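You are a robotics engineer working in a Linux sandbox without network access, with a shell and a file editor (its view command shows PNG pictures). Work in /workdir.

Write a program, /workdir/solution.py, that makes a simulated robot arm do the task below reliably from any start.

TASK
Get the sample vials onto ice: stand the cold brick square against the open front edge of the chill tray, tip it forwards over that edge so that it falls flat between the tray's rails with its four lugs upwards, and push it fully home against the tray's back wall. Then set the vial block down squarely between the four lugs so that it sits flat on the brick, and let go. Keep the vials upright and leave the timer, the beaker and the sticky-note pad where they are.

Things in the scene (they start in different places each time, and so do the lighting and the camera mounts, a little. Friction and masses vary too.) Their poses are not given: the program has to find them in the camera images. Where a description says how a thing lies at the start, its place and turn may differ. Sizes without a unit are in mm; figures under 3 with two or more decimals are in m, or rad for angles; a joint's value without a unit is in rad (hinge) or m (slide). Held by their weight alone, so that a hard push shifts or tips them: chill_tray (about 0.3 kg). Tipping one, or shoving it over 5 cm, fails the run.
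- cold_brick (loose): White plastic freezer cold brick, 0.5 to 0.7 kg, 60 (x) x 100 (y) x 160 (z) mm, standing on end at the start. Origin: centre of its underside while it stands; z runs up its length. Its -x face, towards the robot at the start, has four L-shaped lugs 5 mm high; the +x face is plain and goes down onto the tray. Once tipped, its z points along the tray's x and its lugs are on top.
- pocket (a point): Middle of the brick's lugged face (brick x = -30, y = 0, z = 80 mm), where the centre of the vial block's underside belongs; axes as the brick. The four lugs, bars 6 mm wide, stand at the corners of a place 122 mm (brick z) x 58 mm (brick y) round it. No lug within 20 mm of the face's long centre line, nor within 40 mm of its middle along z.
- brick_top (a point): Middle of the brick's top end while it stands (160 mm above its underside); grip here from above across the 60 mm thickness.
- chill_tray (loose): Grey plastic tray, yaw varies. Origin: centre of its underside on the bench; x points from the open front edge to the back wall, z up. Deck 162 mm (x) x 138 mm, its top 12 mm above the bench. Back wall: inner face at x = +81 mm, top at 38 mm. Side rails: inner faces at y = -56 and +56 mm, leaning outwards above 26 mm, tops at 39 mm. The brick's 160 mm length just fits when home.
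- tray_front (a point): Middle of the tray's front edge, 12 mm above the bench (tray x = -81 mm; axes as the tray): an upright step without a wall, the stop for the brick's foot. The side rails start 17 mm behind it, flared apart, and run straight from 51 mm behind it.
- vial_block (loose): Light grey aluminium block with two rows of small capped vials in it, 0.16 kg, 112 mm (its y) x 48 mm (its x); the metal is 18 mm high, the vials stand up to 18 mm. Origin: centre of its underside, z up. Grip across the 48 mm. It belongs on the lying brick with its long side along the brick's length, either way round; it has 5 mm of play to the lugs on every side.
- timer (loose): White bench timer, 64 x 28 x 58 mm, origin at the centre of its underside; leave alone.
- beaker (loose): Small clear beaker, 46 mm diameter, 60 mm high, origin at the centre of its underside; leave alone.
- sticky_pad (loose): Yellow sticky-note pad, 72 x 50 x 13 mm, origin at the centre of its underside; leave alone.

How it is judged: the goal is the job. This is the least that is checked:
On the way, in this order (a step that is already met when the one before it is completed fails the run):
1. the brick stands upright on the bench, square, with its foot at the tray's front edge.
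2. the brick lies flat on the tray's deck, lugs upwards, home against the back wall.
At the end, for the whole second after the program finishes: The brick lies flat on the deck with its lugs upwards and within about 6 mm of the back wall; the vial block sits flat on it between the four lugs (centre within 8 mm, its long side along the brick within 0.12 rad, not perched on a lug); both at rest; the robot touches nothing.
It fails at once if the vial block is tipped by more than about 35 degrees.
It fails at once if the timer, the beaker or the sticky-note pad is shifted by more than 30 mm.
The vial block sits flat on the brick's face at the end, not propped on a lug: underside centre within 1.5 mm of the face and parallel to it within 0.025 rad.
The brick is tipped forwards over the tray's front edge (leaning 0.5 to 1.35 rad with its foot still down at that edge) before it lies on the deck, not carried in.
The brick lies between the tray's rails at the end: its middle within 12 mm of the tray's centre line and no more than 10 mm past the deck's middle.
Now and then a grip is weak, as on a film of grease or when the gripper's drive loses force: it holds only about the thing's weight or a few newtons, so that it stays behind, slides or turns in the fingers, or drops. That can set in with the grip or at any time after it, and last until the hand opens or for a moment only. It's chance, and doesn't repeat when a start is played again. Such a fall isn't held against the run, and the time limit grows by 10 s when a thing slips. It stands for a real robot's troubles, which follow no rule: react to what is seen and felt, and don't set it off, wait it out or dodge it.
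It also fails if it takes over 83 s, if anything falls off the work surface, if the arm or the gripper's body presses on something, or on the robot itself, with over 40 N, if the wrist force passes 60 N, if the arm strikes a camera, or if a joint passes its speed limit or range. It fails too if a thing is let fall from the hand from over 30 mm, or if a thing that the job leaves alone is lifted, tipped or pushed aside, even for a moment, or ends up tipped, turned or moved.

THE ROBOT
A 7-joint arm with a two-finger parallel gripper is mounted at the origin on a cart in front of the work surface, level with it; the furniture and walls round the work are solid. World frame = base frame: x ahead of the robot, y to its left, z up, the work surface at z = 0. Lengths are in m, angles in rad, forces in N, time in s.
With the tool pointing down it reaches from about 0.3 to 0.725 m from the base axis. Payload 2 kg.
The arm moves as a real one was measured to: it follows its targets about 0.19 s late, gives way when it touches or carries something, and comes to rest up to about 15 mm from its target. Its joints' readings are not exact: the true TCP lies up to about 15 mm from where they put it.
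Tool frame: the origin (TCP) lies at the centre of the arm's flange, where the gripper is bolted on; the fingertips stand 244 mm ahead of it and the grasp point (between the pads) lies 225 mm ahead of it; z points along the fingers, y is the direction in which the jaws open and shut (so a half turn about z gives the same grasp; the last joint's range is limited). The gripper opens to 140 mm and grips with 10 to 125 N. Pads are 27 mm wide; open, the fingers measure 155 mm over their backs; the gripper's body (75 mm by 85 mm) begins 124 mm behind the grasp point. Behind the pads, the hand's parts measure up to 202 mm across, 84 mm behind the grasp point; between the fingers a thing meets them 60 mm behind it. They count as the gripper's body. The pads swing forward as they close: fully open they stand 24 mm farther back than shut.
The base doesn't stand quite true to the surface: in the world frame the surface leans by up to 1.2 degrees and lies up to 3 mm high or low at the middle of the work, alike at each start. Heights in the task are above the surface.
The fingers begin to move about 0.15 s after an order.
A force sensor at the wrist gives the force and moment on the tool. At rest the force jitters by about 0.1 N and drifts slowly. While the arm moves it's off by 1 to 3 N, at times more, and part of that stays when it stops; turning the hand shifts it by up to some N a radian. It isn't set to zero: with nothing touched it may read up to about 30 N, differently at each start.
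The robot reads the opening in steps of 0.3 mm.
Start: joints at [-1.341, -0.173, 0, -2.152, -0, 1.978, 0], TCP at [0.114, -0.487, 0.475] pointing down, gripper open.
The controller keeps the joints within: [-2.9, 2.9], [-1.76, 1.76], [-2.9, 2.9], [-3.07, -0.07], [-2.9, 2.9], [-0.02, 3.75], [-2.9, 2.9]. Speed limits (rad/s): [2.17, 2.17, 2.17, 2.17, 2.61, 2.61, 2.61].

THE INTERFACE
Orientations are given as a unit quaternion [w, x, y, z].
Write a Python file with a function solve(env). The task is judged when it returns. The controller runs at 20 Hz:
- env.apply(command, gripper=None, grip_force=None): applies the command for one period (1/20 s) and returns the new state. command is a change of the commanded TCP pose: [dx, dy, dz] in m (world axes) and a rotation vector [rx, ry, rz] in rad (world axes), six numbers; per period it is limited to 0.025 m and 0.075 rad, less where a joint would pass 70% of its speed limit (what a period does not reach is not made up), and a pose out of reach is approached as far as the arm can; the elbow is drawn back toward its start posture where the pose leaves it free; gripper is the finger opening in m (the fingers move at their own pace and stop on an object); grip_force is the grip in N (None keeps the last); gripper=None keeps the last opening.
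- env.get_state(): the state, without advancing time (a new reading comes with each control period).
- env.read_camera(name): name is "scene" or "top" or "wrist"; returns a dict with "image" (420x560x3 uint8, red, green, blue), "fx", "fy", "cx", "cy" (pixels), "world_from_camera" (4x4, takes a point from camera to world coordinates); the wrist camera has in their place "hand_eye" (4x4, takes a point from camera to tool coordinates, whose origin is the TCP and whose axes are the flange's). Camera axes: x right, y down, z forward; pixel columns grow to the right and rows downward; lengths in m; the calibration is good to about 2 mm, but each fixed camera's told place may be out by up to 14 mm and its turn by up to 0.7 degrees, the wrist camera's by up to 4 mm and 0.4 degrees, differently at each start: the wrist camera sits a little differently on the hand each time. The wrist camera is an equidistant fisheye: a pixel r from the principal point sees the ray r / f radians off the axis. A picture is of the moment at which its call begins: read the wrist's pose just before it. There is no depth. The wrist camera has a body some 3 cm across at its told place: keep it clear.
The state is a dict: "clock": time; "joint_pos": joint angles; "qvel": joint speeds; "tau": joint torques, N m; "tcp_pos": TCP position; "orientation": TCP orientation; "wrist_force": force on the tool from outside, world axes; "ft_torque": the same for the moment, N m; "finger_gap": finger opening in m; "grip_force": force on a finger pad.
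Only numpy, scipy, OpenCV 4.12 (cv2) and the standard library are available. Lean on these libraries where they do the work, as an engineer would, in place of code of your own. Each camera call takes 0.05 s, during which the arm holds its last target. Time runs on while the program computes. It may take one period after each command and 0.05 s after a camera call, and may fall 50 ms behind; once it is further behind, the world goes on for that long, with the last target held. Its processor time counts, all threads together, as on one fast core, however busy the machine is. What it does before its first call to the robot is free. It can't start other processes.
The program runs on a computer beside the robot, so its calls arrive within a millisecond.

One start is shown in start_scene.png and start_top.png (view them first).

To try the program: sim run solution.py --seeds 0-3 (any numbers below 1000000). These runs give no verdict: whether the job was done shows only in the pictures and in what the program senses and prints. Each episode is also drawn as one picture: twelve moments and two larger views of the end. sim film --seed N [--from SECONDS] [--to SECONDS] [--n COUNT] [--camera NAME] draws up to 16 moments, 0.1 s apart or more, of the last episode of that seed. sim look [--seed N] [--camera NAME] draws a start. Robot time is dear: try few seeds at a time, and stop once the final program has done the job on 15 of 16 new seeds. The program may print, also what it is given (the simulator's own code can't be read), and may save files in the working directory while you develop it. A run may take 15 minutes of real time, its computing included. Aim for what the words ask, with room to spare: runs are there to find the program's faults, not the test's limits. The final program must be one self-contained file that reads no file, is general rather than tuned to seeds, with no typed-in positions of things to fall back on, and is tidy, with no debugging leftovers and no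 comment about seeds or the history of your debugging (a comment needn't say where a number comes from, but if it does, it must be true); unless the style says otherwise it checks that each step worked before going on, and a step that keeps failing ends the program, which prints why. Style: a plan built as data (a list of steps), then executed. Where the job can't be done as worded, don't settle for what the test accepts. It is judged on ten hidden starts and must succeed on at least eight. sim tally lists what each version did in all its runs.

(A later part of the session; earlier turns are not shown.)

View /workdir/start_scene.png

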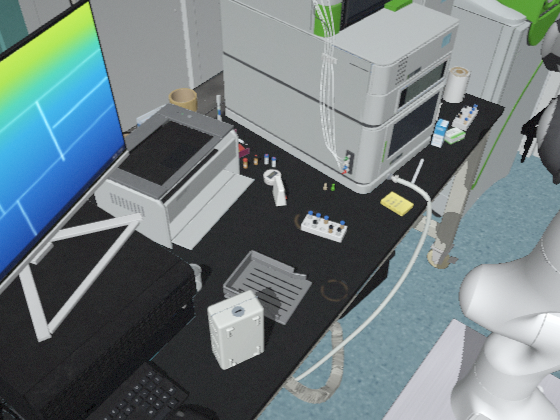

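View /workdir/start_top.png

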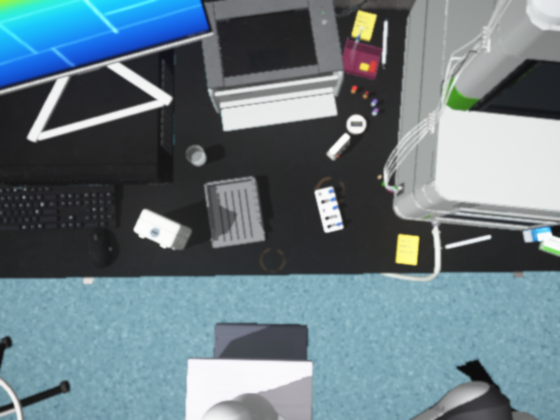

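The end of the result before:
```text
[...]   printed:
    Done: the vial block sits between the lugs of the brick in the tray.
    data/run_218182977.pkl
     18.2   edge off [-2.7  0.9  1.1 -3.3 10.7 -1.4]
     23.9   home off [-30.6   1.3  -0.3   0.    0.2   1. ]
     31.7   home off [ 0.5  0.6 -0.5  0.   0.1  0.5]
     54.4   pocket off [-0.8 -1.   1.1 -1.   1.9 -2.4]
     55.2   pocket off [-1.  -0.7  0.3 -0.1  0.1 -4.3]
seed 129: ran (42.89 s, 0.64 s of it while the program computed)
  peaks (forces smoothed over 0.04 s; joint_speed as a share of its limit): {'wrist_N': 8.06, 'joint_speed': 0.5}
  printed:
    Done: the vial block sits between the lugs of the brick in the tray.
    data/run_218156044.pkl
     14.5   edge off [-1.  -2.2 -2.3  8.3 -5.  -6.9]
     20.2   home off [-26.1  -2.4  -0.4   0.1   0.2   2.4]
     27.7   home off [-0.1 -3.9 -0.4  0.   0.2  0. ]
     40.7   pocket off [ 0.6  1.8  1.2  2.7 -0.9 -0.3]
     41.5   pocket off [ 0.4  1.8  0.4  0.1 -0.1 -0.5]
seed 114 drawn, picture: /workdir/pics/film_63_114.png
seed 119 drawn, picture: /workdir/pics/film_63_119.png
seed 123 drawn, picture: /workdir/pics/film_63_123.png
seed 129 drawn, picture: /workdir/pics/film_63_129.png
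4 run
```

```bash
cd /workdir && ls; cat src/c_job.py; sim tally
```

```bash
cd /workdir && cat src/b_arm.py; cat src/z_dev.py
```

```bash
cd /workdir && cat src/a_vision.py
```

```text
build.sh
cal.py
cal2.py
cap.py
data
dbg.py
dev.py
ex1.py
f.py
id.py
id2.py
kin.py
looks.py
mont.py
old
pics
plot.py
rect.py
replay.py
solution.py
src
start_scene.png
start_top.png
surro.py
t1.py
t2.py
t3.py
t4.py
tune.py
z.py


# ---------------------------------------------------------------- the job

Cargo = namedtuple("Cargo", "name width opening grip_force weight")

BRICK = Cargo("brick", BRICK_SIZE[0], opening=0.100, grip_force=70.0, weight=5.9)
BLOCK = Cargo("vial block", BLOCK_SIZE[0], opening=0.070, grip_force=40.0, weight=1.6)
BRICK_GRIP_DEPTH, BRICK_CARRY_HEIGHT = 0.040, 0.014
TIPPING_OPENING, PUSHING_OPENING, CALIBRATION_OPENING = 0.120, 0.060, 0.050
ABOVE_STANDING_BRICK, ABOVE_VIALS = 0.205, 0.135

# In the tray's frame: the brick standing against the front edge, and lying home.
BRICK_AT_EDGE = pose((-TRAY_HALF_LENGTH - BRICK_SIZE[0] / 2, 0, 0))
BRICK_HOME = pose((TRAY_HALF_LENGTH - BRICK_SIZE[2], 0, DECK_HEIGHT + BRICK_SIZE[0] / 2), np.pi / 2 * Y)
# In the brick's frame: the middle of the lugged face, with x along the brick and z out of the face.
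POCKET = pose((-BRICK_SIZE[0] / 2, 0, BRICK_SIZE[2] / 2), -np.pi / 2 * Y)
POCKET_PLAY = 0.005

# The fixed furniture on either side of the work (the instrument on the right, the computer on the
# left): its corner nearest to the robot, and the room that an upright hand needs from it.
Furniture = namedtuple("Furniture", "x y room")
FURNITURE = (Furniture(0.525, -0.360, room=0.115), Furniture(0.600, 0.235, room=0.090))
WORK_HALF_WIDTH = 0.285

# Grasps of the block, in a frame under its middle whose x points along it, away from the robot:
# upright across the middle, and leaning back across the near end.
UPRIGHT = pose(0.005 * Z)
LEANING = pose((-0.040, 0, 0.009), -0.35 * Y)


def fingertips_at(frame, gap):
    """The hand pose that puts the tips of the fingers, `gap` apart, at the frame's origin,
    pointing down its z with the jaws along its y."""
    return frame @ POINTING_DOWN @ pose((FINGER_LENGTH - tip_reach(gap)) * Z)


def offsets(nominal, actual):
    """The shift (3) and turn (3) from one pose to another, in the axes of the first."""
    return pose_error(np.eye(4), relative(nominal, actual))


def laid_on(surface, frame):
    """The frame put down flat on the surface's xy plane."""
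    local = relative(surface, frame)
    return surface @ flat_pose((*local[:2, 3], 0), heading(local[:3, 0]))


def turned(frame, yaws):
    return [frame @ flat_pose((0, 0, 0), yaw) for yaw in yaws]


def see(view, name, model, guesses, radius, spread=ON_BENCH, blockers=(), support=0.5):
    fit = view.locate(model, guesses, radius, spread, blockers)
    require(fit.support > support, f"the {name} is not seen where it should be")
    return fit.pose


class Job:
    """The steps of the task, and the latest poses of the tray, the brick and the block."""

    def __init__(self, env):
        self.env, self.arm = env, Arm(env)
        self.hand_eye = None
        self.tray = self.brick = self.block = None
        self.hand_on_brick_yaw = None
        self.rough_brick = None
        self.cargo = self.in_hand = self.picked_from = None
        self.empty_hand_force = None

    # ---- looking

    def look(self):
        self.arm.read()
        flange = self.arm.flange
        return View(self.env.read_camera("wrist"), flange @ self.hand_eye, hand_boxes(flange, self.arm.gap))

    def see_tray(self, view, radius):
        self.tray = see(view, "tray", tray_model, [self.tray], radius, blockers=[brick_body(self.brick)])

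    def see_lying_brick(self, view, radius, blockers=()):
        """Fit the brick as lying flat on the deck; one that lies otherwise does not fit."""
        face = laid_on(self.tray @ BRICK_HOME @ POCKET, self.brick @ POCKET)
        self.brick = see(view, "lying brick", brick_model, [face @ np.linalg.inv(POCKET)], radius,
                         ON_KNOWN_SURFACE, blockers)

    def survey(self):
        """Find the things in the fixed pictures, and the wrist camera's true place from the pads."""
        top, scene = (View(shot, shot["world_from_camera"]) for shot in map(self.env.read_camera, ("top", "scene")))
        found = {"tray": find_roughly(top, scene, tray_model, (0.166, 0.136), 0.02),
                 BRICK.name: find_roughly(top, scene, brick_model, BRICK_SIZE[:2], BRICK_SIZE[2]),
                 BLOCK.name: find_roughly(top, scene, block_model, BLOCK_SIZE[:2], BLOCK_SIZE[2])}
        for name, fit in found.items():
            require(fit.support > 0.25, f"the {name} is not found in the fixed cameras' pictures")
        self.tray, self.brick, self.block = (fit.pose for fit in found.values())
        self.rough_brick = self.brick
        self.hand_on_brick_yaw = np.copysign(np.pi / 2, relative(self.tray, self.brick)[1, 3])

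        self.arm.set_fingers(CALIBRATION_OPENING)
        shot = self.env.read_camera("wrist")
        pads = View(shot, shot["hand_eye"]).locate(pads_model(self.arm.gap), [np.eye(4)], 10, CAMERA_MOUNT)
        self.hand_eye = relative(pads.pose, shot["hand_eye"]) if pads.support > 0.4 else shot["hand_eye"]

    # ---- gripping and carrying

    def rise(self, height):
        wanted = self.arm.wanted
        self.arm.move(shifted(wanted, max(self.tray[2, 3] + height - wanted[2, 3], 0) * Z))

    def hand_is_at(self, goal, tolerance):
        error = self.arm.error_to(goal)
        return np.linalg.norm(error[:3]) < tolerance and np.linalg.norm(error[3:]) < 8 * tolerance

    def grip(self, cargo, thing):
        arm = self.arm
        self.cargo, self.picked_from, self.empty_hand_force = cargo, thing, arm.force
        self.in_hand = relative(arm.hand, thing)
        arm.set_fingers(0.0, cargo.grip_force)
        require(self.fingers_on_cargo(), f"the fingers closed to {arm.gap * 1000:.0f} mm on the {cargo.name}")
        arm.load = cargo.weight

    def fingers_on_cargo(self):
        """Whether the gap matches the cargo's width, allowing for the give of the pads."""
        return self.cargo is not None and -0.005 < self.arm.gap - self.cargo.width < 0.001

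    def felt_weight(self):
        return (self.empty_hand_force - self.arm.force)[2]

    def holding(self, goal):
        """The hand pose that brings the cargo to `goal`."""
        return goal @ np.linalg.inv(self.in_hand)

    def see_cargo(self, view):
        """The cargo's pose, which must still be about the same in the fingers."""
        name = self.cargo.name
        require(self.fingers_on_cargo(), f"the {name} has left the fingers")
        expected = self.arm.hand @ self.in_hand
        model = brick_model if self.cargo is BRICK else vials_model
        seen = see(view, f"carried {name}", model, [expected], 4, FREE, support=0.35)
        moved = offsets(expected, seen)
        require(np.linalg.norm(moved[:3]) < 0.006 and np.linalg.norm(moved[3:]) < 0.08,
                f"the {name} has slipped in the fingers")
        steady = view.fit(model, expected, IN_FINGERS).pose
        self.in_hand = relative(self.arm.hand, steady)
        return steady

    def carry(self, goal, speed):
        """Move the cargo to the goal, stopping to look whenever the grip feels wrong."""
        arm = self.arm

        def grip_is_weak():
            return arm.state["grip_force"] < 0.3 * self.cargo.grip_force

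        def grip_feels_wrong():
            return weight - self.felt_weight() > 3.0 or grip_is_weak() or not self.fingers_on_cargo()

        for _ in range(4):
            weight = self.felt_weight()
            if arm.move(self.holding(goal), speed=speed, alarm=grip_feels_wrong):
                return
            require(self.fingers_on_cargo(), f"the {self.cargo.name} has left the fingers")
            require(not grip_is_weak(), "the grip has lost its force")
            self.see_cargo(self.look())
        raise StepFailed("the grip keeps feeling wrong")

    def release(self, opening):
        self.cargo, self.arm.load = None, 0.0
        self.arm.set_fingers(opening)

    # ---- the brick

    def brick_grasp(self, depth):
        """Hand pose with the fingertips `depth` below the brick's top and the camera on the tray's side."""
        return fingertips_at(self.brick @ flat_pose((BRICK_SIZE[2] - depth) * Z, self.hand_on_brick_yaw), BRICK.width)

    def find_brick(self):
        """Look at the brick from above and a little to one side, so that its lean shows too."""
        self.arm.opening = BRICK.opening
        self.arm.swing_to(self.brick_grasp(BRICK_SIZE[2] - ABOVE_STANDING_BRICK) @ pose(-0.025 * X), speed=0.26)
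        self.arm.settle()
        guesses = turned(self.brick, np.linspace(-0.3, 0.3, 7))
        self.brick = see(self.look(), "standing brick", brick_model, guesses, 50, support=0.6)
        if self.rough_brick is not None:
            # The top camera's error is nearly the same for everything on the bench.
            shift = (self.brick - self.rough_brick)[:3, 3]
            self.tray, self.block, self.rough_brick = shifted(self.tray, shift), shifted(self.block, shift), None

    def grip_brick(self):
        for _ in range(3):
            self.arm.move(self.brick_grasp(BRICK_GRIP_DEPTH), speed=0.1)
            self.arm.settle(0.0015)
            self.brick = see(self.look(), "standing brick", brick_model, [self.brick], 6)
            if self.hand_is_at(self.brick_grasp(BRICK_GRIP_DEPTH), 0.0025):
                break
        require(self.hand_is_at(self.brick_grasp(BRICK_GRIP_DEPTH), 0.005), "the hand does not get to the brick")
        self.grip(BRICK, self.brick)

    def lift_brick(self):
        self.arm.move(self.holding(shifted(self.brick, BRICK_CARRY_HEIGHT * Z)))
        self.arm.settle(0.003)
        self.arm.hold(0.2)
        require(self.felt_weight() > 3.0, "the brick did not come up with the hand")
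        self.arm.load = self.felt_weight()
        self.brick = self.see_cargo(self.look())

    def brick_before_tray(self, gap, height, sideways=0.0):
        return self.tray @ pose((-gap, sideways, height)) @ BRICK_AT_EDGE

    def carry_brick(self):
        """Bring the brick, just above the bench and round the tray's corner, in front of the tray."""
        gap, clear = 0.016, TRAY_HALF_WIDTH + BRICK_SIZE[1] / 2 + 0.02
        ahead, sideways = offsets(self.tray @ BRICK_AT_EDGE, self.brick)[:2]
        if ahead > -gap + 0.005:
            aside = np.copysign(clear, sideways) if ahead > 0.01 else sideways
            self.carry(self.brick_before_tray(gap, BRICK_CARRY_HEIGHT, aside), speed=0.08)
        self.carry(self.brick_before_tray(gap, BRICK_CARRY_HEIGHT), speed=0.08)

    def stand_brick(self):
        arm = self.arm
        for gap, height, radius in ((0.008, 0.006, 20), (0.0015, 0.004, 6)):
            arm.settle(0.002)
            view = self.look()
            self.brick = self.see_cargo(view)
            self.see_tray(view, radius)
            self.carry(self.brick_before_tray(gap, height), speed=0.03)
        arm.settle(0.001)
        require(arm.lower_until(0.6 * arm.load, 0.03, 0.02), "the brick did not meet the bench")
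        self.brick = arm.hand @ self.in_hand
        self.release(TIPPING_OPENING)
        arm.hold(0.3)
        view = self.look()
        self.brick = see(view, "standing brick", brick_model, [self.brick], 8)
        self.see_tray(view, 6)
        off = offsets(self.tray @ BRICK_AT_EDGE, self.brick)
        require(abs(off[0]) < 0.006 and abs(off[1]) < 0.004 and abs(off[5]) < 0.035,
                "the brick does not stand square at the tray's edge")

    def let_go_of_brick(self):
        """Recovery: leave the brick standing where it is and rise clear of it."""
        arm = self.arm
        if self.cargo:
            arm.load = np.clip(self.felt_weight(), 0, arm.load)
            if self.fingers_on_cargo() and arm.load > 2.0:
                arm.lower_until(0.6 * arm.load, 0.03, 0.025)
            self.brick = laid_on(self.picked_from, arm.hand @ self.in_hand)
        self.release(TIPPING_OPENING)
        self.rise(ABOVE_STANDING_BRICK)

    def tip_brick(self):
        """Push high on the lugged face with the inside of one open finger, along the arc of that
        spot about the foot's front edge, until the brick is past its balance and falls."""
        thickness, _, length = BRICK_SIZE
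        spot = np.array([-thickness, 0, length - 0.014])
        foot_edge = self.brick @ pose(thickness / 2 * X)

        def pushing(lean, clearance=0.0):
            place = transform(pose(rotvec=lean * Y), spot) + (TIPPING_OPENING / 2 - clearance) * X
            return fingertips_at(foot_edge @ flat_pose(place, self.hand_on_brick_yaw), TIPPING_OPENING)

        self.arm.move(pushing(0, clearance=0.006))
        self.arm.move(*map(pushing, np.linspace(0, 0.6, 7)), speed=0.045)
        self.arm.hold(0.6)
        require(not self.brick_still_stands(), "the brick is still standing")
        self.brick = self.tray @ pose(-0.02 * X) @ BRICK_HOME

    def brick_still_stands(self):
        return self.look().search(brick_model, self.brick, 6).support > 0.75

    def inspect_tray(self):
        """Look down on the tray and the brick that lies in it, with the jaws across the tray."""
        self.arm.opening = MAX_GAP
        self.arm.move(fingertips_at(self.tray @ pose((0.0, 0, ABOVE_VIALS)), MAX_GAP))
        self.arm.settle()
        view = self.look()
        self.see_lying_brick(view, 26)
        self.see_tray(view, 26)
        self.see_lying_brick(view, 2)

    def brick_from_home(self):
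        return offsets(self.tray @ BRICK_HOME @ POCKET, self.brick @ POCKET)

    def push_brick_home(self):
        """Push the brick's foot with the sides of both fingers, a little farther than it can go."""
        arm = self.arm
        short = -self.brick_from_home()[0]

        def pushing(travel, height):
            foot = BRICK_HOME[0, 3] - short - PAD_HALF_WIDTH
            return fingertips_at(self.tray @ pose((foot + travel, 0, height)), PUSHING_OPENING)

        arm.opening = PUSHING_OPENING
        arm.move(pushing(-0.018, 0.10))
        arm.move(pushing(-0.015, 0.028))
        arm.settle(0.003)
        free = arm.force
        arm.move(pushing(short + 0.0025, 0.028), speed=0.03, alarm=lambda: np.linalg.norm(arm.force - free) > 12)
        arm.hold(0.6)
        arm.move(pushing(short - 0.015, 0.032))
        arm.move(pushing(short - 0.015, 0.10))
        self.brick = shifted(self.brick, short * self.tray[:3, 0])
        self.inspect_tray()
        off = self.brick_from_home()
        require(off[0] > -0.0025, f"the brick is {-off[0] * 1000:.0f} mm short of the back wall")
        require(abs(off[1]) < 0.009, "the brick does not lie between the rails")

    # ---- the vial block

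    def block_grasp(self, grasp, back=0.0):
        """Hand pose for a grasp, drawn `back` along the fingers; the camera is on the robot's side."""
        turn = np.copysign(np.pi / 2, self.block[0, 1])
        return fingertips_at(self.block @ pose(rotvec=turn * Z) @ grasp @ pose(back * Z), BLOCK.width)

    def block_over_pocket(self, height):
        pocket = self.brick @ POCKET
        return pocket @ flat_pose(height * Z, -np.copysign(np.pi / 2, self.block[:3, 1] @ pocket[:3, 0]))

    def see_block(self, view, guess, radius):
        """On the white brick the block's light outline does not show, only its vials."""
        on_brick = (np.abs(offsets(self.brick @ POCKET, guess)[:2]) < BRICK_SIZE[[2, 1]] / 2).all()
        self.block = see(view, BLOCK.name, vials_model if on_brick else block_model, [guess], radius, support=0.4)

    def find_block(self, grasp=UPRIGHT):
        """Look for the block round its last known place, both on the bench and on the brick."""
        self.arm.opening = BLOCK.opening
        self.arm.move(self.block_grasp(grasp, ABOVE_VIALS + self.tray[2, 3] - self.block[2, 3]))
        self.arm.settle()
        rests = [laid_on(surface, self.block) for surface in (self.tray, self.brick @ POCKET)]
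        guesses = [guess for rest in rests for guess in turned(rest, np.linspace(-0.6, 0.6, 13))]
        view = self.look()
        self.see_block(view, view.best_search(vials_model, guesses, 50).pose, 4)

    def grip_block(self, grasp=UPRIGHT):
        for back in (0.035, 0.0, 0.0):
            self.arm.move(self.block_grasp(grasp, back), speed=0.1)
            self.arm.settle(0.0015)
            self.see_block(self.look(), self.block, 8)
            if self.hand_is_at(self.block_grasp(grasp), 0.0025):
                break
        require(self.hand_is_at(self.block_grasp(grasp), 0.005), "the hand does not get to the vial block")
        self.grip(BLOCK, self.block)

    def draw_block_out(self):
        """If furniture leaves no room for an upright hand over the block, take the block by its
        near end with the hand leaning back, and set it down nearer to the robot."""
        x, y, z = self.block[:3, 3]
        near = min(FURNITURE, key=lambda piece: abs(piece.y - y))
        distance = np.hypot(max(near.x - x, 0), max(abs(near.y) - abs(y), 0))
        bumped, self.arm.bumped = self.arm.bumped, False
        if z - self.tray[2, 3] > 0.04 or (distance > near.room and not bumped):
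            return
        self.find_block(LEANING)
        self.grip_block(LEANING)
        x, y, z = self.block[:3, 3]
        place = (min(x, near.x - 0.1), np.clip(y, -WORK_HALF_WIDTH, WORK_HALF_WIDTH), z + 0.008)
        self.carry(shifted(self.block, 0.008 * Z), speed=0.05)
        self.carry(flat_pose(place, -np.copysign(np.pi / 2, self.block[0, 1])), speed=0.06)
        self.set_block_down()

    def carry_block(self):
        over = self.block_over_pocket(LUG_HEIGHT + 0.015)
        for height in (0.012, max((over - self.block)[2, 3], 0.015)):
            self.carry(shifted(self.picked_from, height * Z), speed=0.1)
            self.arm.settle()
            self.see_cargo(self.look())
        self.carry(over, speed=0.13)

    def seat_block(self):
        arm = self.arm
        for _ in range(4):
            arm.settle(0.001)
            view = self.look()
            self.block = self.see_cargo(view)
            self.see_lying_brick(view, 8, [block_body(self.block)])
            goal = self.block_over_pocket(LUG_HEIGHT + 0.003)
            if self.corner_miss() < 0.0015 and abs((goal - self.block)[2, 3]) < 0.004:
                break
            self.carry(goal, speed=0.03)
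        self.set_block_down()

    def set_block_down(self):
        require(self.arm.lower_until(1.8, 0.025, 0.012), "the vial block did not come to rest on anything")
        self.block = self.arm.hand @ self.in_hand
        self.release(BLOCK.opening)
        self.rise(ABOVE_VIALS)

    def corner_miss(self):
        """How far, along or across the brick, the block's worst corner is from its place."""
        corners = np.array(list(product((-0.5, 0.5), (-0.5, 0.5), [0]))) * BLOCK_SIZE
        return np.abs(transform(relative(self.block_over_pocket(0), self.block), corners) - corners)[:, :2].max()

    def let_go_of_block(self):
        """Recovery: set the block down in the pocket or where it came from, whichever is nearer,
        unless it has dropped already; then rise clear of it."""
        arm = self.arm
        if self.fingers_on_cargo():
            here = arm.hand @ self.in_hand
            rest = min(self.picked_from, self.block_over_pocket(0),
                       key=lambda place: np.linalg.norm((place - here)[:2, 3]))
            height = max((here - rest)[2, 3], 0)
            route = [self.holding(shifted(rest, above * Z)) for above in (height, min(height, 0.015))]
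            if arm.move(*route, speed=0.15, alarm=lambda: not self.fingers_on_cargo()):
                arm.settle(0.002, seconds=0.5)
                arm.lower_until(1.8, 0.03, 0.02)
        if self.cargo:
            self.block = laid_on(self.tray, arm.hand @ self.in_hand)
        self.release(BLOCK.opening)
        self.rise(ABOVE_VIALS)

    def check_result(self):
        """A block whose corners all lie within the lugs can only be resting on the brick's face."""
        self.arm.set_fingers(MAX_GAP)
        self.arm.settle()
        view = self.look()
        self.see_lying_brick(view, 6)
        self.see_tray(view, 6)
        self.block = see(view, BLOCK.name, vials_model, [laid_on(self.brick @ POCKET, self.block)], 10,
                         ON_KNOWN_SURFACE, support=0.4)
        require(self.corner_miss() < POCKET_PLAY, "the vial block does not sit between the lugs")
        require(self.brick_from_home()[0] > -0.004, "the brick has moved away from the back wall")


# When a step fails its recovery runs, and the plan goes on from the step named by `resume`.
Step = namedtuple("Step", "name action recovery resume")

PLAN = [
    Step("survey", Job.survey, None, "survey"),
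    Step("find the brick", Job.find_brick, None, "find the brick"),
    Step("grip the brick", Job.grip_brick, Job.let_go_of_brick, "find the brick"),
    Step("lift the brick", Job.lift_brick, Job.let_go_of_brick, "find the brick"),
    Step("carry the brick", Job.carry_brick, Job.let_go_of_brick, "find the brick"),
    Step("stand the brick at the edge", Job.stand_brick, Job.let_go_of_brick, "find the brick"),
    Step("tip the brick", Job.tip_brick, Job.let_go_of_brick, "find the brick"),
    Step("see how the brick fell", Job.inspect_tray, None, "see how the brick fell"),
    Step("push the brick home", Job.push_brick_home, None, "push the brick home"),
    Step("make room for the hand", Job.draw_block_out, Job.let_go_of_block, "make room for the hand"),
    Step("find the block", Job.find_block, None, "make room for the hand"),
    Step("grip the block", Job.grip_block, Job.let_go_of_block, "make room for the hand"),
    Step("carry the block", Job.carry_block, Job.let_go_of_block, "make room for the hand"),
    Step("seat the block", Job.seat_block, Job.let_go_of_block, "make room for the hand"),
    Step("check the result", Job.check_result, None, "find the block"),
]
MAX_FAILURES = 3


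def execute(plan, job):
    names, failures, index = [step.name for step in plan], Counter(), 0
    while index < len(plan):
        step = plan[index]
        try:
            step.action(job)
            index += 1
        except StepFailed as complaint:
            print(f"{job.arm.state['clock']:.1f} s: '{step.name}' failed: {complaint}")
            failures[step.name] += 1
            if step.recovery:
                step.recovery(job)
            require(failures[step.name] < MAX_FAILURES, f"'{step.name}' keeps failing: {complaint}")
            index = names.index(step.resume)


def solve(env):
    try:
        execute(PLAN, Job(env))
        print("Done: the vial block sits between the lugs of the brick in the tray.")
    except StepFailed as complaint:
        print(f"Giving up: {complaint}")
version 1, cap.py: 8 runs, on seeds 0-7; peak wrist force 0 N, highest fall 0 mm, largest shift of a thing to be left alone 0 mm
version 2, ex1.py: 1 runs, on seeds 0; peak wrist force 9 N, highest fall 0 mm, largest shift of a thing to be left alone 0 mm
version 3, dev.py: 1 runs, on seeds 0; peak wrist force 21 N, highest fall 1 mm, largest shift of a thing to be left alone 0 mm
version 4, dev.py: 1 runs, on seeds 4; peak wrist force 7 N, highest fall 2 mm, largest shift of a thing to be left alone 0 mm
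version 5, dev.py: 2 runs, on seeds 1,6; peak wrist force 10 N, highest fall 2 mm, largest shift of a thing to be left alone 0 mm
version 6, dev.py: 8 runs, on seeds 10-17; peak wrist force 10 N, highest fall 2 mm, largest shift of a thing to be left alone 0 mm
version 7, dev.py: 1 runs, on seeds 17; peak wrist force 0 N, highest fall 0 mm, largest shift of a thing to be left alone 0 mm
version 8, dev.py: 1 runs, on seeds 17; peak wrist force 8 N, highest fall 26 mm, largest shift of a thing to be left alone 0 mm
version 9, dev.py: 2 runs, on seeds 20-21; peak wrist force 39 N, highest fall 5 mm, largest shift of a thing to be left alone 0 mm
version 10, cap.py: 30 runs, on seeds 100-129; peak wrist force 0 N, highest fall 0 mm, largest shift of a thing to be left alone 0 mm
version 11, dev.py: 4 runs, on seeds 102,107,109,111; peak wrist force 8 N, highest fall 1 mm, largest shift of a thing to be left alone 0 mm
version 12, dev.py: 4 runs, on seeds 114,119,123,129; peak wrist force 8 N, highest fall 1 mm, largest shift of a thing to be left alone 0 mm
The program as it stands hasn't run.
```

```text


# ---------------------------------------------------------------- moving

PERIOD = 0.05
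FLANGE_TO_HAND, HAND_TO_FLANGE = pose(FINGER_LENGTH * Z), pose(-FINGER_LENGTH * Z)
POINTING_DOWN = pose(rotvec=np.pi * X)
LINKS = ((0, 0.333, 0), (0, 0, -1), (0, 0.316, 1), (0.0825, 0, 1), (-0.0825, 0.384, -1), (0, 0, 1), (0.088, 0.107, 1))
JOINT_STIFFNESS = np.diag([40, 30, 50, 25, 35, 25, 10])
FLANGE_STIFFNESS = np.diag([400, 400, 400, 15, 15, 15])
JOINT_FRICTION = np.array([0.8, 1.2, 0.8, 0.95, 1.0, 0.95, 0.4])


def shifted(frame, offset):
    return pose(offset) @ frame


def jacobian(joints):
    """Flange velocity per joint velocity, from the arm's Denavit-Hartenberg table."""
    frames, frame = [], np.eye(4)
    for (offset, length, twist), angle in zip(LINKS, joints):
        frame = frame @ pose(offset * X, twist * np.pi / 2 * X) @ flat_pose(length * Z, angle)
        frames.append(frame)
    axes, origins = np.array(frames)[:, :3, 2], np.array(frames)[:, :3, 3]
    return np.c_[np.cross(axes, frame[:3, 3] - origins), axes].T


def pose_error(start, end):
    return np.r_[end[:3, 3] - start[:3, 3], rotvec_between(start, end)]


def displaced(frame, change):
    moved = pose(frame[:3, 3] + change[:3], change[3:])
    moved[:3, :3] = moved[:3, :3] @ frame[:3, :3]
    return moved


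class Arm:
    """Moves the hand frame, which has the flange's axes and sits at the tips of the shut fingers.

    The arm is a soft spring with sticky joints. The command is therefore the wanted pose plus
    the stretch that bears the load and overcomes the joints' friction, plus a slow trim.
    """

    LAG = 4
    ERROR_GAIN, TRIM_GAIN, TRIM_LIMIT = 5.0, 1.5, 0.012
    DAMPING_TIME, CREEP_SPEED, SLOW_TRAVEL = 0.1, 0.02, 0.005
    BUMP_FORCE = 13.0

    def __init__(self, env):
        self.env = env
        self.state = env.get_state()
        self.forces = deque([self.state["wrist_force"]], maxlen=4)
        self.commanded = self.flange
        self.wanted = self.hand
        self.history = deque([self.wanted] * self.LAG, maxlen=self.LAG)
        self.trim = np.zeros(6)
        self.load = 0.0
        self.usual_force, self.bumped = self.force, False
        self.opening, self.grip_force = self.gap, None

    @property
    def flange(self):
        turn = Rotation.from_quat(self.state["orientation"], scalar_first=True)
        return pose(self.state["tcp_pos"], turn.as_rotvec())

    @property
    def hand(self):
        return self.flange @ FLANGE_TO_HAND

    @property
    def gap(self):
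        return self.state["finger_gap"]

    @property
    def force(self):
        return np.mean(self.forces, axis=0)

    def error_to(self, goal):
        return pose_error(self.hand, goal)

    def read(self):
        """Catch up with the time that went by while the arm held its target."""
        before, self.state = self.state["clock"], self.env.get_state()
        self.history.extend([self.wanted] * round((self.state["clock"] - before) / PERIOD))

    def tick(self, wanted, yielding=False):
        """One control period. While `yielding`, errors in height are left alone."""
        self.read()
        due, due_next, last, goal = (frame @ HAND_TO_FLANGE
                                     for frame in (self.history[0], self.history[1], self.wanted, wanted))
        self.wanted = wanted
        self.history.append(wanted)

        jac = jacobian(self.state["joint_pos"])
        speed_error = pose_error(due, due_next) / PERIOD - jac @ self.state["qvel"]
        error = pose_error(self.flange, due) + self.DAMPING_TIME * speed_error
        if yielding:
            error[2] = 0.0
        if np.abs(due - goal).max() < self.SLOW_TRAVEL:
            self.trim += self.TRIM_GAIN * PERIOD * np.clip(error, -0.003, 0.003)
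            self.trim = np.clip(self.trim, -self.TRIM_LIMIT, self.TRIM_LIMIT)
        else:
            self.trim *= 1 - PERIOD

        joint_speeds = np.linalg.pinv(jac) @ (pose_error(last, goal) / PERIOD + self.ERROR_GAIN * error)
        torques = JOINT_FRICTION * np.tanh(joint_speeds / self.CREEP_SPEED) + self.load * jac[2]
        stretch = jac @ np.linalg.solve(JOINT_STIFFNESS + jac.T @ FLANGE_STIFFNESS @ jac, torques)
        shift, turn = np.split(pose_error(self.commanded, displaced(goal, stretch + self.trim)), 2)
        shift /= max(1, np.linalg.norm(shift) / 0.0245)
        turn /= max(1, np.linalg.norm(turn) / 0.074)
        self.state = self.env.apply(np.r_[shift, turn], self.opening, self.grip_force)
        self.commanded = displaced(self.commanded, np.r_[shift, turn])
        self.forces.append(self.state["wrist_force"])
        self.usual_force = self.usual_force + 0.5 * PERIOD * (self.force - self.usual_force)

    def guarded_tick(self, wanted):
        self.tick(wanted)
        if np.linalg.norm(self.force - self.usual_force) > self.BUMP_FORCE:
            self.bumped = True
            self.stay()
            self.hold(0.4)
            raise StepFailed("the hand ran into something")

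    def hold(self, seconds, yielding=False):
        for _ in range(round(seconds / PERIOD)):
            self.tick(self.wanted, yielding)

    def stay(self):
        """Stop moving or pressing: take the present pose as the wanted one."""
        self.wanted = self.hand
        self.history.extend([self.wanted] * self.LAG)

    def move(self, *goals, speed=0.25, alarm=lambda: False):
        """Go through the goals' places in one smooth run, turning evenly to the last one's
        orientation. Returns False if `alarm` stopped the run."""
        start = self.wanted
        corners = np.array([frame[:3, 3] for frame in (start, *goals)])
        stations = np.r_[0, np.cumsum(np.linalg.norm(np.diff(corners, axis=0), axis=1) + 1e-9)]
        # The yaw is not wrapped: the hand's x never swings past straight back, where the last joint ends.
        yaw = heading(goals[-1][:3, 0]) - heading(start[:3, 0])
        tilt = rotvec_between(pose(rotvec=yaw * Z) @ start, goals[-1])
        seconds = max(stations[-1] / speed, abs(yaw) / 0.85, 3.6 * np.sqrt(stations[-1]), 0.6)
        for share in (1 - np.cos(np.linspace(0, np.pi, round(seconds / PERIOD) + 1)[1:])) / 2:
            wanted = pose(rotvec=share * tilt) @ pose(rotvec=share * yaw * Z) @ start
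            wanted[:3, 3] = [np.interp(share * stations[-1], stations, column) for column in corners.T]
            self.guarded_tick(wanted)
            if alarm():
                self.stay()
                return False
        return True

    def swing_to(self, goal, speed):
        """Reach the goal by turning about the base first and only then stretching out."""
        here, there = self.wanted[:3, 3], goal[:3, 3]
        radius = min(np.linalg.norm(here[:2]), np.linalg.norm(there[:2]))
        arc = [pose((radius * np.cos(bearing), radius * np.sin(bearing), height))
               for bearing, height in np.linspace((heading(here), here[2]), (heading(there), there[2]), 12)[1:-1]]
        self.move(*arc, goal, speed=speed)

    def settle(self, tolerance=0.004, seconds=1.2):
        """Wait until the hand has stayed where it is wanted for a moment, or the time is up."""
        misses = deque([np.inf] * 4, maxlen=4)
        for _ in range(round(seconds / PERIOD)):
            self.guarded_tick(self.wanted)
            error = self.error_to(self.wanted)
            misses.append(max(np.linalg.norm(error[:3]), 0.12 * abs(error[5])))
            if max(misses) < tolerance:
                break

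    def lower_until(self, force, depth, speed):
        """Go down until the hand is pushed up by `force`; returns whether that happened."""
        free = self.force[2]
        for _ in range(round(depth / speed / PERIOD)):
            self.tick(shifted(self.wanted, -speed * PERIOD * Z), yielding=True)
            lagging = -self.error_to(self.history[0])[2]
            if self.force[2] - free > force and lagging > 0.002:
                self.load = 0.0
                self.stay()
                return True
        self.stay()
        return False

    def set_fingers(self, opening, grip_force=None):
        """Move the fingers and wait until they have stopped."""
        self.opening, self.grip_force = opening, grip_force
        gaps = deque(maxlen=3)
        self.hold(0.2, yielding=True)
        for _ in range(30):
            self.tick(self.wanted, yielding=True)
            gaps.append(self.gap)
            if len(gaps) == gaps.maxlen and np.ptp(gaps) < 0.0005:
                break


# ---- development recording (not part of solution.py)
import pickle as _pk, time as _tm
np.set_printoptions(precision=1,suppress=True,linewidth=200)
_R={'ticks':[],'looks':[],'ev':[]}
def _show(T): return '%s %s'%(T[:3,3]*1e3,Rotation.from_matrix(T[:3,:3]).as_rotvec()*1e3)
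_solve=solve
def solve(env):
    def ev(job,txt): _R['ev'].append('%5.1f %s'%(job.arm.state['clock'],txt))
    t0=Arm.tick
    def tick(self,w,yielding=None):
        t0(self,w,yielding);_R['ticks'].append((self.state,w,self.trim.copy()))
    Arm.tick=tick
    v0=View.__init__
    def vi(self,shot,cp,bl=()):
        v0(self,shot,cp,bl);self.rec={'shot':shot,'pose':cp,'bl':list(bl),'fits':[],'t':env.get_state()['clock']};_R['looks'].append(self.rec)
    View.__init__=vi
    l0=View.locate
    def loc(self,model,guesses,radius,spread,blockers=()):
        f=l0(self,model,guesses,radius,spread,blockers)
        self.rec['fits'].append((model.__name__,f.pose,[tuple(b) for b in blockers],guesses,radius,spread))
        _R['ev'].append('%5.1f    %-12s %s sup %.2f  d=%s'%(self.rec['t'],model.__name__,_show(f.pose),f.support,(f.pose-guesses[0])[:3,3]*1e3));return f
    View.locate=loc
    b0=Job.brick_still_stands
    def bs(job):
        ev(job,'  standing off %.2f'%job.look().search(brick_model, job.brick, 6).support);return b0(job)
    Job.brick_still_stands=bs
    def wrapstep(s):
        def act(job):
            ev(job,s.name)
            try: s.action(job)
            except StepFailed as e: ev(job,'FAILED %s'%e);raise
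            finally:
                if s.name.startswith('stand'): ev(job,'  edge off %s'%(offsets(job.tray@BRICK_AT_EDGE,job.brick)*1e3))
                if s.name[:4] in('see ','push'): ev(job,'  home off %s'%(job.brick_from_home()*1e3))
                if s.name[:4] in('seat','chec'): ev(job,'  pocket off %s'%(offsets(job.block_over_pocket(0),job.block)*1e3))
                if s.name.startswith('grip') and job.in_hand is not None: ev(job,'  gap %.1f inhand %s'%(job.arm.gap*1e3,job.in_hand[:3,3]*1e3))
        return s._replace(action=act)
    PLAN[:]=map(wrapstep,PLAN)
    import os
    if os.path.exists('inject.txt'):
        plan=eval(open("inject.txt").read())
        plan=[list(p) for p in plan];real=env
        class E:
            get_state=staticmethod(real.get_state);read_camera=staticmethod(real.read_camera)
            def apply(self,c,g=None,f=None):
                t=real.get_state()['clock']
                for p in plan:
                    st=[float(e[:5]) for e in _R['ev'] if e[6:]==p[0]]
                    if st and st[0]+p[1]<t<st[0]+p[1]+p[2] and g==0.0: g=p[3]
                return real.apply(c,g,f)
        env=E()
    key='%.3f'%env.get_state()['wrist_force'][0]
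    try: _solve(env)
    finally:
        for l in _R['looks']: l['bl']=[tuple(b) for b in l['bl']]
        fn='data/run_%d.pkl'%(_tm.time_ns()//10**6%10**9);_pk.dump(_R,open(fn,'wb'));print(fn)
        open(fn[:-3]+'txt','w').write('\n'.join(_R['ev'])+'\n')
        for e in _R['ev']:
            if ' off ' in e or 'FAILED' in e: print(e)
```

```text
"""Get the sample vials onto ice.

The fixed top camera gives rough places. Everything finer comes from fitting models of the
things to the wrist camera's pictures, with the carried thing and its goal seen through the same
camera so that the errors of the arm and of the camera mount cancel. PLAN, at the end of the
file, lists the steps. Units: m, rad, N, s. A pose is a 4x4 matrix.
"""
from collections import Counter, deque, namedtuple
from itertools import product

import cv2
import numpy as np
from scipy.optimize import least_squares
from scipy.spatial.transform import Rotation

cv2.setNumThreads(1)

BRICK_SIZE = np.array([0.060, 0.100, 0.160])
BLOCK_SIZE = np.array([0.048, 0.112, 0.018])
VIAL_TOP = 0.036
CAP_RADIUS, CAP_HEIGHT = 0.0053, 0.004
BRICK_ROUNDING, BLOCK_ROUNDING = 0.0075, 0.002
LUG_HEIGHT = 0.005
TRAY_HALF_LENGTH, TRAY_HALF_WIDTH, DECK_HEIGHT = 0.081, 0.069, 0.012

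FINGER_LENGTH = 0.244
PAD_HALF_WIDTH, PAD_THICKNESS, PAD_LENGTH = 0.0135, 0.006, 0.065
MAX_GAP, GAP_READS_SHORT = 0.140, 0.0007

X, Y, Z = np.eye(3)


class StepFailed(Exception):
    """A step did not have the effect it should have had."""


def require(condition, complaint):
    if not condition:
        raise StepFailed(complaint)


# ---------------------------------------------------------------- geometry

def pose(position=(0, 0, 0), rotvec=(0, 0, 0)):
    matrix = np.eye(4)
    matrix[:3, :3] = cv2.Rodrigues(np.array(rotvec, float))[0]
    matrix[:3, 3] = position
    return matrix


def flat_pose(position, yaw):
    return pose(position, yaw * Z)


def transform(matrix, points):
    return np.asarray(points) @ matrix[:3, :3].T + matrix[:3, 3]


def relative(base, other):
    """The pose `other` as seen from the pose `base`."""
    return np.linalg.solve(base, other)


def rotvec_between(start, end):
    return Rotation.from_matrix(end[:3, :3] @ start[:3, :3].T).as_rotvec()


def heading(axis):
    return np.arctan2(axis[1], axis[0])


def wrap(angle, period=2 * np.pi):
    return (angle + period / 2) % period - period / 2


def unit(vectors):
    return vectors / np.linalg.norm(vectors, axis=-1, keepdims=True)


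def tip_reach(gap):
    """Distance from the flange to the fingertips, which swing on 0.1 m links."""
    return FINGER_LENGTH - 0.1 + np.sqrt(0.1 ** 2 - (gap / 2 - 0.005) ** 2)


Box = namedtuple("Box", "pose low high")


def behind_boxes(points, eye, boxes):
    """Which of the points are hidden from the eye by one of the boxes."""
    hidden = np.zeros(len(points), bool)
    for box in boxes:
        to_box = np.linalg.inv(box.pose)
        origin = transform(to_box, eye)
        rays = transform(to_box, points) - origin + 1e-12
        cuts = np.array([(box.low - origin) / rays, (box.high - origin) / rays])
        enter, leave = cuts.min(0).max(1), cuts.max(0).min(1)
        hidden |= (enter < leave) & (enter < 1) & (leave > 0)
    return hidden


# ---------------------------------------------------------------- models
# A model maps the eye's place in the thing's frame to the marks to look for. A mark is a row:
# point (3), direction along the mark (3), direction to the darker side (3, zero for a thin
# dark line).

def marks_along(start, end, to_dark=(0, 0, 0), spacing=0.005):
    start, end = np.array(start, float), np.array(end, float)
    count = max(2, round(np.linalg.norm(end - start) / spacing))
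    points = start + np.outer((np.arange(count) + 0.5) / count, end - start)
    return np.c_[points, np.tile(np.r_[unit(end - start), to_dark], (count, 1))]


def marks_on_dark_disc(centre, radius, count):
    angles = np.arange(count) * 2 * np.pi / count
    outward = np.c_[np.cos(angles), np.sin(angles), np.zeros(count)]
    return np.c_[centre + radius * outward, np.cross(Z, outward), -outward]


def box_outline(low, high, radius, eye, spacing=0.005):
    """Marks on the silhouette of a light box whose edges are rounded to `radius`."""
    corners = np.array([low, high]) + [[radius], [-radius]]
    marks = [np.empty((0, 9))]
    for axis, side_a, side_b in product(range(3), (0, 1), (0, 1)):
        a, b = (axis + 1) % 3, (axis + 2) % 3
        ends = corners.copy()
        ends[:, a], ends[:, b] = corners[side_a, a], corners[side_b, b]
        signs = np.array([2 * side_a - 1, 2 * side_b - 1])
        sight = (eye - ends[0])[[a, b]] * signs
        if sight[0] * sight[1] >= 0:
            continue
        normal = np.zeros(3)
        normal[[a, b]] = unit(np.abs(sight[::-1])) * signs
        marks.append(marks_along(*(ends + radius * normal), normal, spacing))
    return np.vstack(marks)


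def brick_body(frame):
    return Box(frame, BRICK_SIZE * (-0.5, -0.5, 0), BRICK_SIZE * (0.5, 0.5, 1))


def block_body(frame):
    return Box(frame, BLOCK_SIZE * (-0.5, -0.5, 0), np.r_[BLOCK_SIZE[:2] / 2, VIAL_TOP])


def brick_model(eye):
    _, low, high = brick_body(None)
    return box_outline(low, high, BRICK_ROUNDING, eye)


CAP_RIMS = np.vstack([marks_on_dark_disc((x, y, VIAL_TOP), CAP_RADIUS, 10)
                      for x, y in product((-0.013, 0.013), np.arange(-2, 3) * 0.022)])


def vials_model(eye):
    """A cap for every hole of the block; the marks of the empty holes simply find no edge."""
    marks = CAP_RIMS.copy()
    faces_eye = ((eye - marks[:, :3]) * marks[:, 6:]).sum(1) < 0
    marks[faces_eye, 2] -= CAP_HEIGHT
    return marks


def block_model(eye):
    outline = box_outline(BLOCK_SIZE * (-0.5, -0.5, 0), BLOCK_SIZE * (0.5, 0.5, 1), BLOCK_ROUNDING, eye, 0.004)
    return np.vstack([outline, vials_model(eye)])


def tray_model(eye):
    front, width, deck = -TRAY_HALF_LENGTH, TRAY_HALF_WIDTH, DECK_HEIGHT
    marks = [marks_along((-0.068, y, deck), (0.062, y, deck), spacing=0.008)
             for y in np.arange(-2, 3) * 0.018]
    level = deck if eye[0] > front else 0.0
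    marks.append(marks_along((front, 0.004 - width, level), (front, width - 0.004, level), -X, 0.003))
    marks.append(marks_along((0.085, -0.055, 0.038), (0.085, 0.055, 0.038), X))
    for side in (-1, 1):
        marks.append(marks_along((-0.028, side * 0.066, 0.038), (0.080, side * 0.066, 0.038), side * Y))
        level = deck if side * eye[1] < width else 0.0
        marks.append(marks_along((front + 0.003, side * width, level),
                                 (front + 0.015, side * width, level), side * Y, 0.003))
    return np.vstack(marks)


def pad_boxes(frame, gap):
    reach = tip_reach(gap)
    low = np.array([-PAD_HALF_WIDTH, gap / 2, reach - PAD_LENGTH])
    high = np.array([PAD_HALF_WIDTH, gap / 2 + PAD_THICKNESS, reach])
    return [Box(frame @ flat_pose((0, 0, 0), turn), low, high) for turn in (0, np.pi)]


def hand_boxes(frame, gap):
    """Boxes a little larger than the parts of the hand that the wrist camera sees."""
    knuckle = tip_reach(gap) - PAD_LENGTH + 0.004
    boxes = [Box(frame, np.array([-0.020, -0.065, 0.05]), np.array([0.038, 0.065, 0.090]))]
    for pad in pad_boxes(frame, gap):
        boxes.append(Box(pad.pose, pad.low - 0.0015, pad.high + (0.0015, 0.003, 0.0015)))
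        boxes.append(Box(pad.pose, np.array([-0.019, gap / 2, 0.09]), np.array([0.019, gap / 2 + 0.03, knuckle])))
        boxes.append(Box(pad.pose, np.array([-0.020, gap / 4, 0.09]), np.array([0.020, 0.09, 0.115])))
    return boxes


def pads_model(gap):
    """The free ends of the two black pads, in the tool's frame."""
    def model(eye):
        marks = []
        for pad in pad_boxes(np.eye(4), gap + GAP_READS_SHORT):
            turn = pad.pose[:3, :3]
            outline = box_outline(pad.low + 0.025 * Z, pad.high, 0.0, eye @ turn, 0.002)
            outline = outline[outline[:, 2] > pad.low[2] + 0.026]
            marks.append(np.c_[outline[:, :3] @ turn.T, outline[:, 3:6] @ turn.T, -outline[:, 6:] @ turn.T])
        return np.vstack(marks)
    return model


# ---------------------------------------------------------------- seeing

Fit = namedtuple("Fit", "pose support")

# How far a fit may stray from its guess: shifts and turns, in the world's axes.
ON_BENCH = (0.02, 0.02, 0.01, 0.012, 0.012, 0.1)
ON_KNOWN_SURFACE = (0.02, 0.02, 0.0007, 0.002, 0.002, 0.1)
LEVEL = (0.02, 0.02, 1e-4, 1e-3, 1e-3, 0.1)
CAMERA_MOUNT = (0.003, 0.003, 0.003, 0.004, 0.004, 0.004)
IN_FINGERS = (0.003, 0.003, 0.002, 0.005, 0.005, 0.01)
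FREE = (0.02, 0.02, 0.02, 0.1, 0.1, 0.1)


class View:
    """A picture, the pose it was taken from, and the fitting of models to it."""

    MIN_CONTRAST = 0.12

    def __init__(self, shot, camera_pose, blockers=()):
        self.pose, self.blockers = camera_pose, list(blockers)
        self.from_world = np.linalg.inv(camera_pose)
        self.fisheye = "hand_eye" in shot
        self.focal = np.array([shot["fx"], shot["fy"]])
        self.centre = np.array([shot["cx"], shot["cy"]])
        red, green, blue = cv2.split(shot["image"].astype(np.float32))
        low, high = np.minimum(np.minimum(red, green), blue), np.maximum(np.maximum(red, green), blue)
        self.whiteness = cv2.GaussianBlur(np.sqrt(np.maximum(low - 0.5 * (high - low), 0) + 20), (0, 0), 0.7)

    def project(self, points):
        local = transform(self.from_world, points)
        if self.fisheye:
            off_axis = np.linalg.norm(local[..., :2], axis=-1, keepdims=True) + 1e-12
            scale = np.arctan2(off_axis, local[..., 2:]) / off_axis
        else:
            scale = 1 / local[..., 2:]
        return local[..., :2] * scale * self.focal + self.centre

    def sample(self, pixels):
        return cv2.remap(self.whiteness, pixels.astype(np.float32), None, cv2.INTER_LINEAR,
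                         borderMode=cv2.BORDER_REPLICATE)

    def visible_marks(self, model, frame, blockers):
        """Per visible mark: its point on the model, pixel, normal in the picture, and kind."""
        eye = self.pose[:3, 3]
        marks = model(transform(np.linalg.inv(frame), eye))
        points = transform(frame, marks[:, :3])
        pixels = self.project(points)
        along, to_dark = (self.project(points + 1e-3 * part @ frame[:3, :3].T) - pixels
                          for part in (marks[:, 3:6], marks[:, 6:]))
        normals = unit(along[:, ::-1] * (1, -1) + 1e-12)
        normals[(normals * to_dark).sum(1) < 0] *= -1
        keep = ((pixels > 3) & (pixels < np.array(self.whiteness.shape[::-1]) - 4)).all(1)
        keep &= ~behind_boxes(points, eye, self.blockers + list(blockers))
        return marks[keep, :3], pixels[keep], normals[keep], ~marks[keep, 6:].any(1)

    def response(self, pixels, normals, is_line, offsets, step):
        """How strongly each mark shows at each of the offsets from its pixel."""
        places = pixels[:, None] + offsets
        across = step * normals[:, None]
        edge = (self.sample(places - across) - self.sample(places + across)) / 2
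        if is_line.any():
            places, across = places[is_line], 2 * across[is_line]
            flanks = self.sample(places - across) + self.sample(places + across)
            edge[is_line] = (flanks / 2 - self.sample(places)) / 2
        return edge

    def search(self, model, guess, radius, blockers=()):
        """Slide the guess across the picture, by up to `radius` pixels, to where it fits best."""
        _, pixels, normals, is_line = self.visible_marks(model, guess, blockers)
        if len(pixels) == 0:
            return Fit(guess, 0.0)
        grid = np.arange(-radius, radius + 1, 2.0)
        shifts = np.stack(np.meshgrid(grid, grid), -1).reshape(-1, 2)
        scores = np.clip(self.response(pixels, normals, is_line, shifts, 1.5), -0.3, 1.0).mean(0)
        centre = transform(guess, model(transform(np.linalg.inv(guess), self.pose[:3, 3]))[:, :3].mean(0))
        slopes = (self.project(centre + 1e-3 * np.array([X, Y])) - self.project(centre)).T / 1e-3
        return Fit(pose((*np.linalg.solve(slopes, shifts[scores.argmax()]), 0)) @ guess, scores.max())

    def match(self, model, frame, reach, blockers):
        """Pair the marks with the edges and lines found within `reach` pixels across them."""
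        points, pixels, normals, is_line = self.visible_marks(model, frame, blockers)
        require(len(points) >= 15, "too little of the thing is in view")
        steps = np.arange(-reach, reach + 0.1, 0.5)
        strength = self.response(pixels, normals, is_line, steps[:, None] * normals[:, None], 1.0)
        before, middle, after = strength[:, :-2], strength[:, 1:-1], strength[:, 2:]
        peaks = np.where((middle > before) & (middle >= after), middle, 0)
        best = (np.arange(len(points)), (peaks * np.exp(-(steps[1:-1] / reach) ** 2)).argmax(1))
        found = peaks[best] > self.MIN_CONTRAST
        curvature = np.minimum(before[best] - 2 * middle[best] + after[best], -1e-6)
        offsets = steps[1:-1][best[1]] + 0.25 * (before[best] - after[best]) / curvature
        targets = pixels + offsets[:, None] * normals
        weights = np.sqrt(np.minimum(peaks[best][found], 1.0))
        return points[found], targets[found], normals[found], weights, len(points)

    def fit(self, model, guess, spread, blockers=()):
        """Refine a pose. `spread` says how far it may stray from the guess (world axes);
        the fit's support is the share of the visible marks that ended up on an edge."""
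        spread = np.array(spread)

        def varied(change):
            frame = pose(guess[:3, 3] + change[:3] * spread[:3], change[3:] * spread[3:])
            frame[:3, :3] = frame[:3, :3] @ guess[:3, :3]
            return frame

        def misses(change):
            return ((self.project(transform(varied(change), points)) - targets) * normals).sum(1)

        def residuals(change, tolerance):
            miss = misses(change) / tolerance
            softened = np.sign(miss) * np.sqrt(np.log1p(miss ** 2)) * tolerance
            return np.r_[weights * softened, change]

        change = np.zeros(6)
        for reach in (7, 4, 2.5):
            points, targets, normals, weights, visible = self.match(model, varied(change), reach, blockers)
            change = least_squares(residuals, change, args=(reach / 5,), method="lm", ftol=1e-4, max_nfev=100).x
        return Fit(varied(change), np.count_nonzero(np.abs(misses(change)) < 1.0) / visible)

    def best_search(self, model, guesses, radius, blockers=()):
        return max((self.search(model, guess, radius, blockers) for guess in guesses), key=lambda fit: fit.support)

    def locate(self, model, guesses, radius, spread, blockers=()):
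        return self.fit(model, self.best_search(model, guesses, radius, blockers).pose, spread, blockers)

    def rectangles(self, size, height, count):
        """The likeliest poses, within the arm's reach, of a light rectangle at the given height."""
        cell, border = 0.004, 0.012
        xs, ys = np.arange(0.22, 0.85, cell), np.arange(-0.52, 0.52, cell)
        grid = np.stack(np.meshgrid(xs, ys, [height], indexing="ij"), -1)[:, :, 0]
        plan_view = self.sample(self.project(grid))
        half = int((np.hypot(*size) / 2 + border) / cell)
        offsets = np.stack(np.meshgrid(*[np.arange(-half, half + 1) * cell] * 2, indexing="ij"), -1)
        yaws = np.radians(np.arange(-90, 90, 6))
        scores = []
        for yaw in yaws:
            outside = (np.abs(offsets @ flat_pose((0, 0, 0), yaw)[:2, :2]) - np.array(size) / 2).max(-1)
            inner, outer = (outside < 0) & (outside > -border), (outside >= 0) & (outside < border)
            scores.append(cv2.filter2D(plan_view, -1, inner / inner.sum() - outer / outer.sum()))
        best, best_yaw = np.max(scores, 0), yaws[np.argmax(scores, 0)]
        best[np.linalg.norm(grid[..., :2], axis=-1) > 0.75] = -np.inf
        poses = []
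        for _ in range(count):
            peak = np.unravel_index(best.argmax(), best.shape)
            poses.append(flat_pose((*grid[peak][:2], 0), best_yaw[peak]))
            best[np.linalg.norm(grid - grid[peak], axis=-1) < 0.04] = -np.inf
        return poses


def find_roughly(top, scene, model, size, height):
    """The rectangle in the top picture that looks most like the model in both fixed pictures."""
    def likeness(guess):
        return top.search(model, guess, 2).support * scene.search(model, guess, 14).support

    return top.fit(model, max(top.rectangles(size, height, 5), key=likeness), LEVEL)
```

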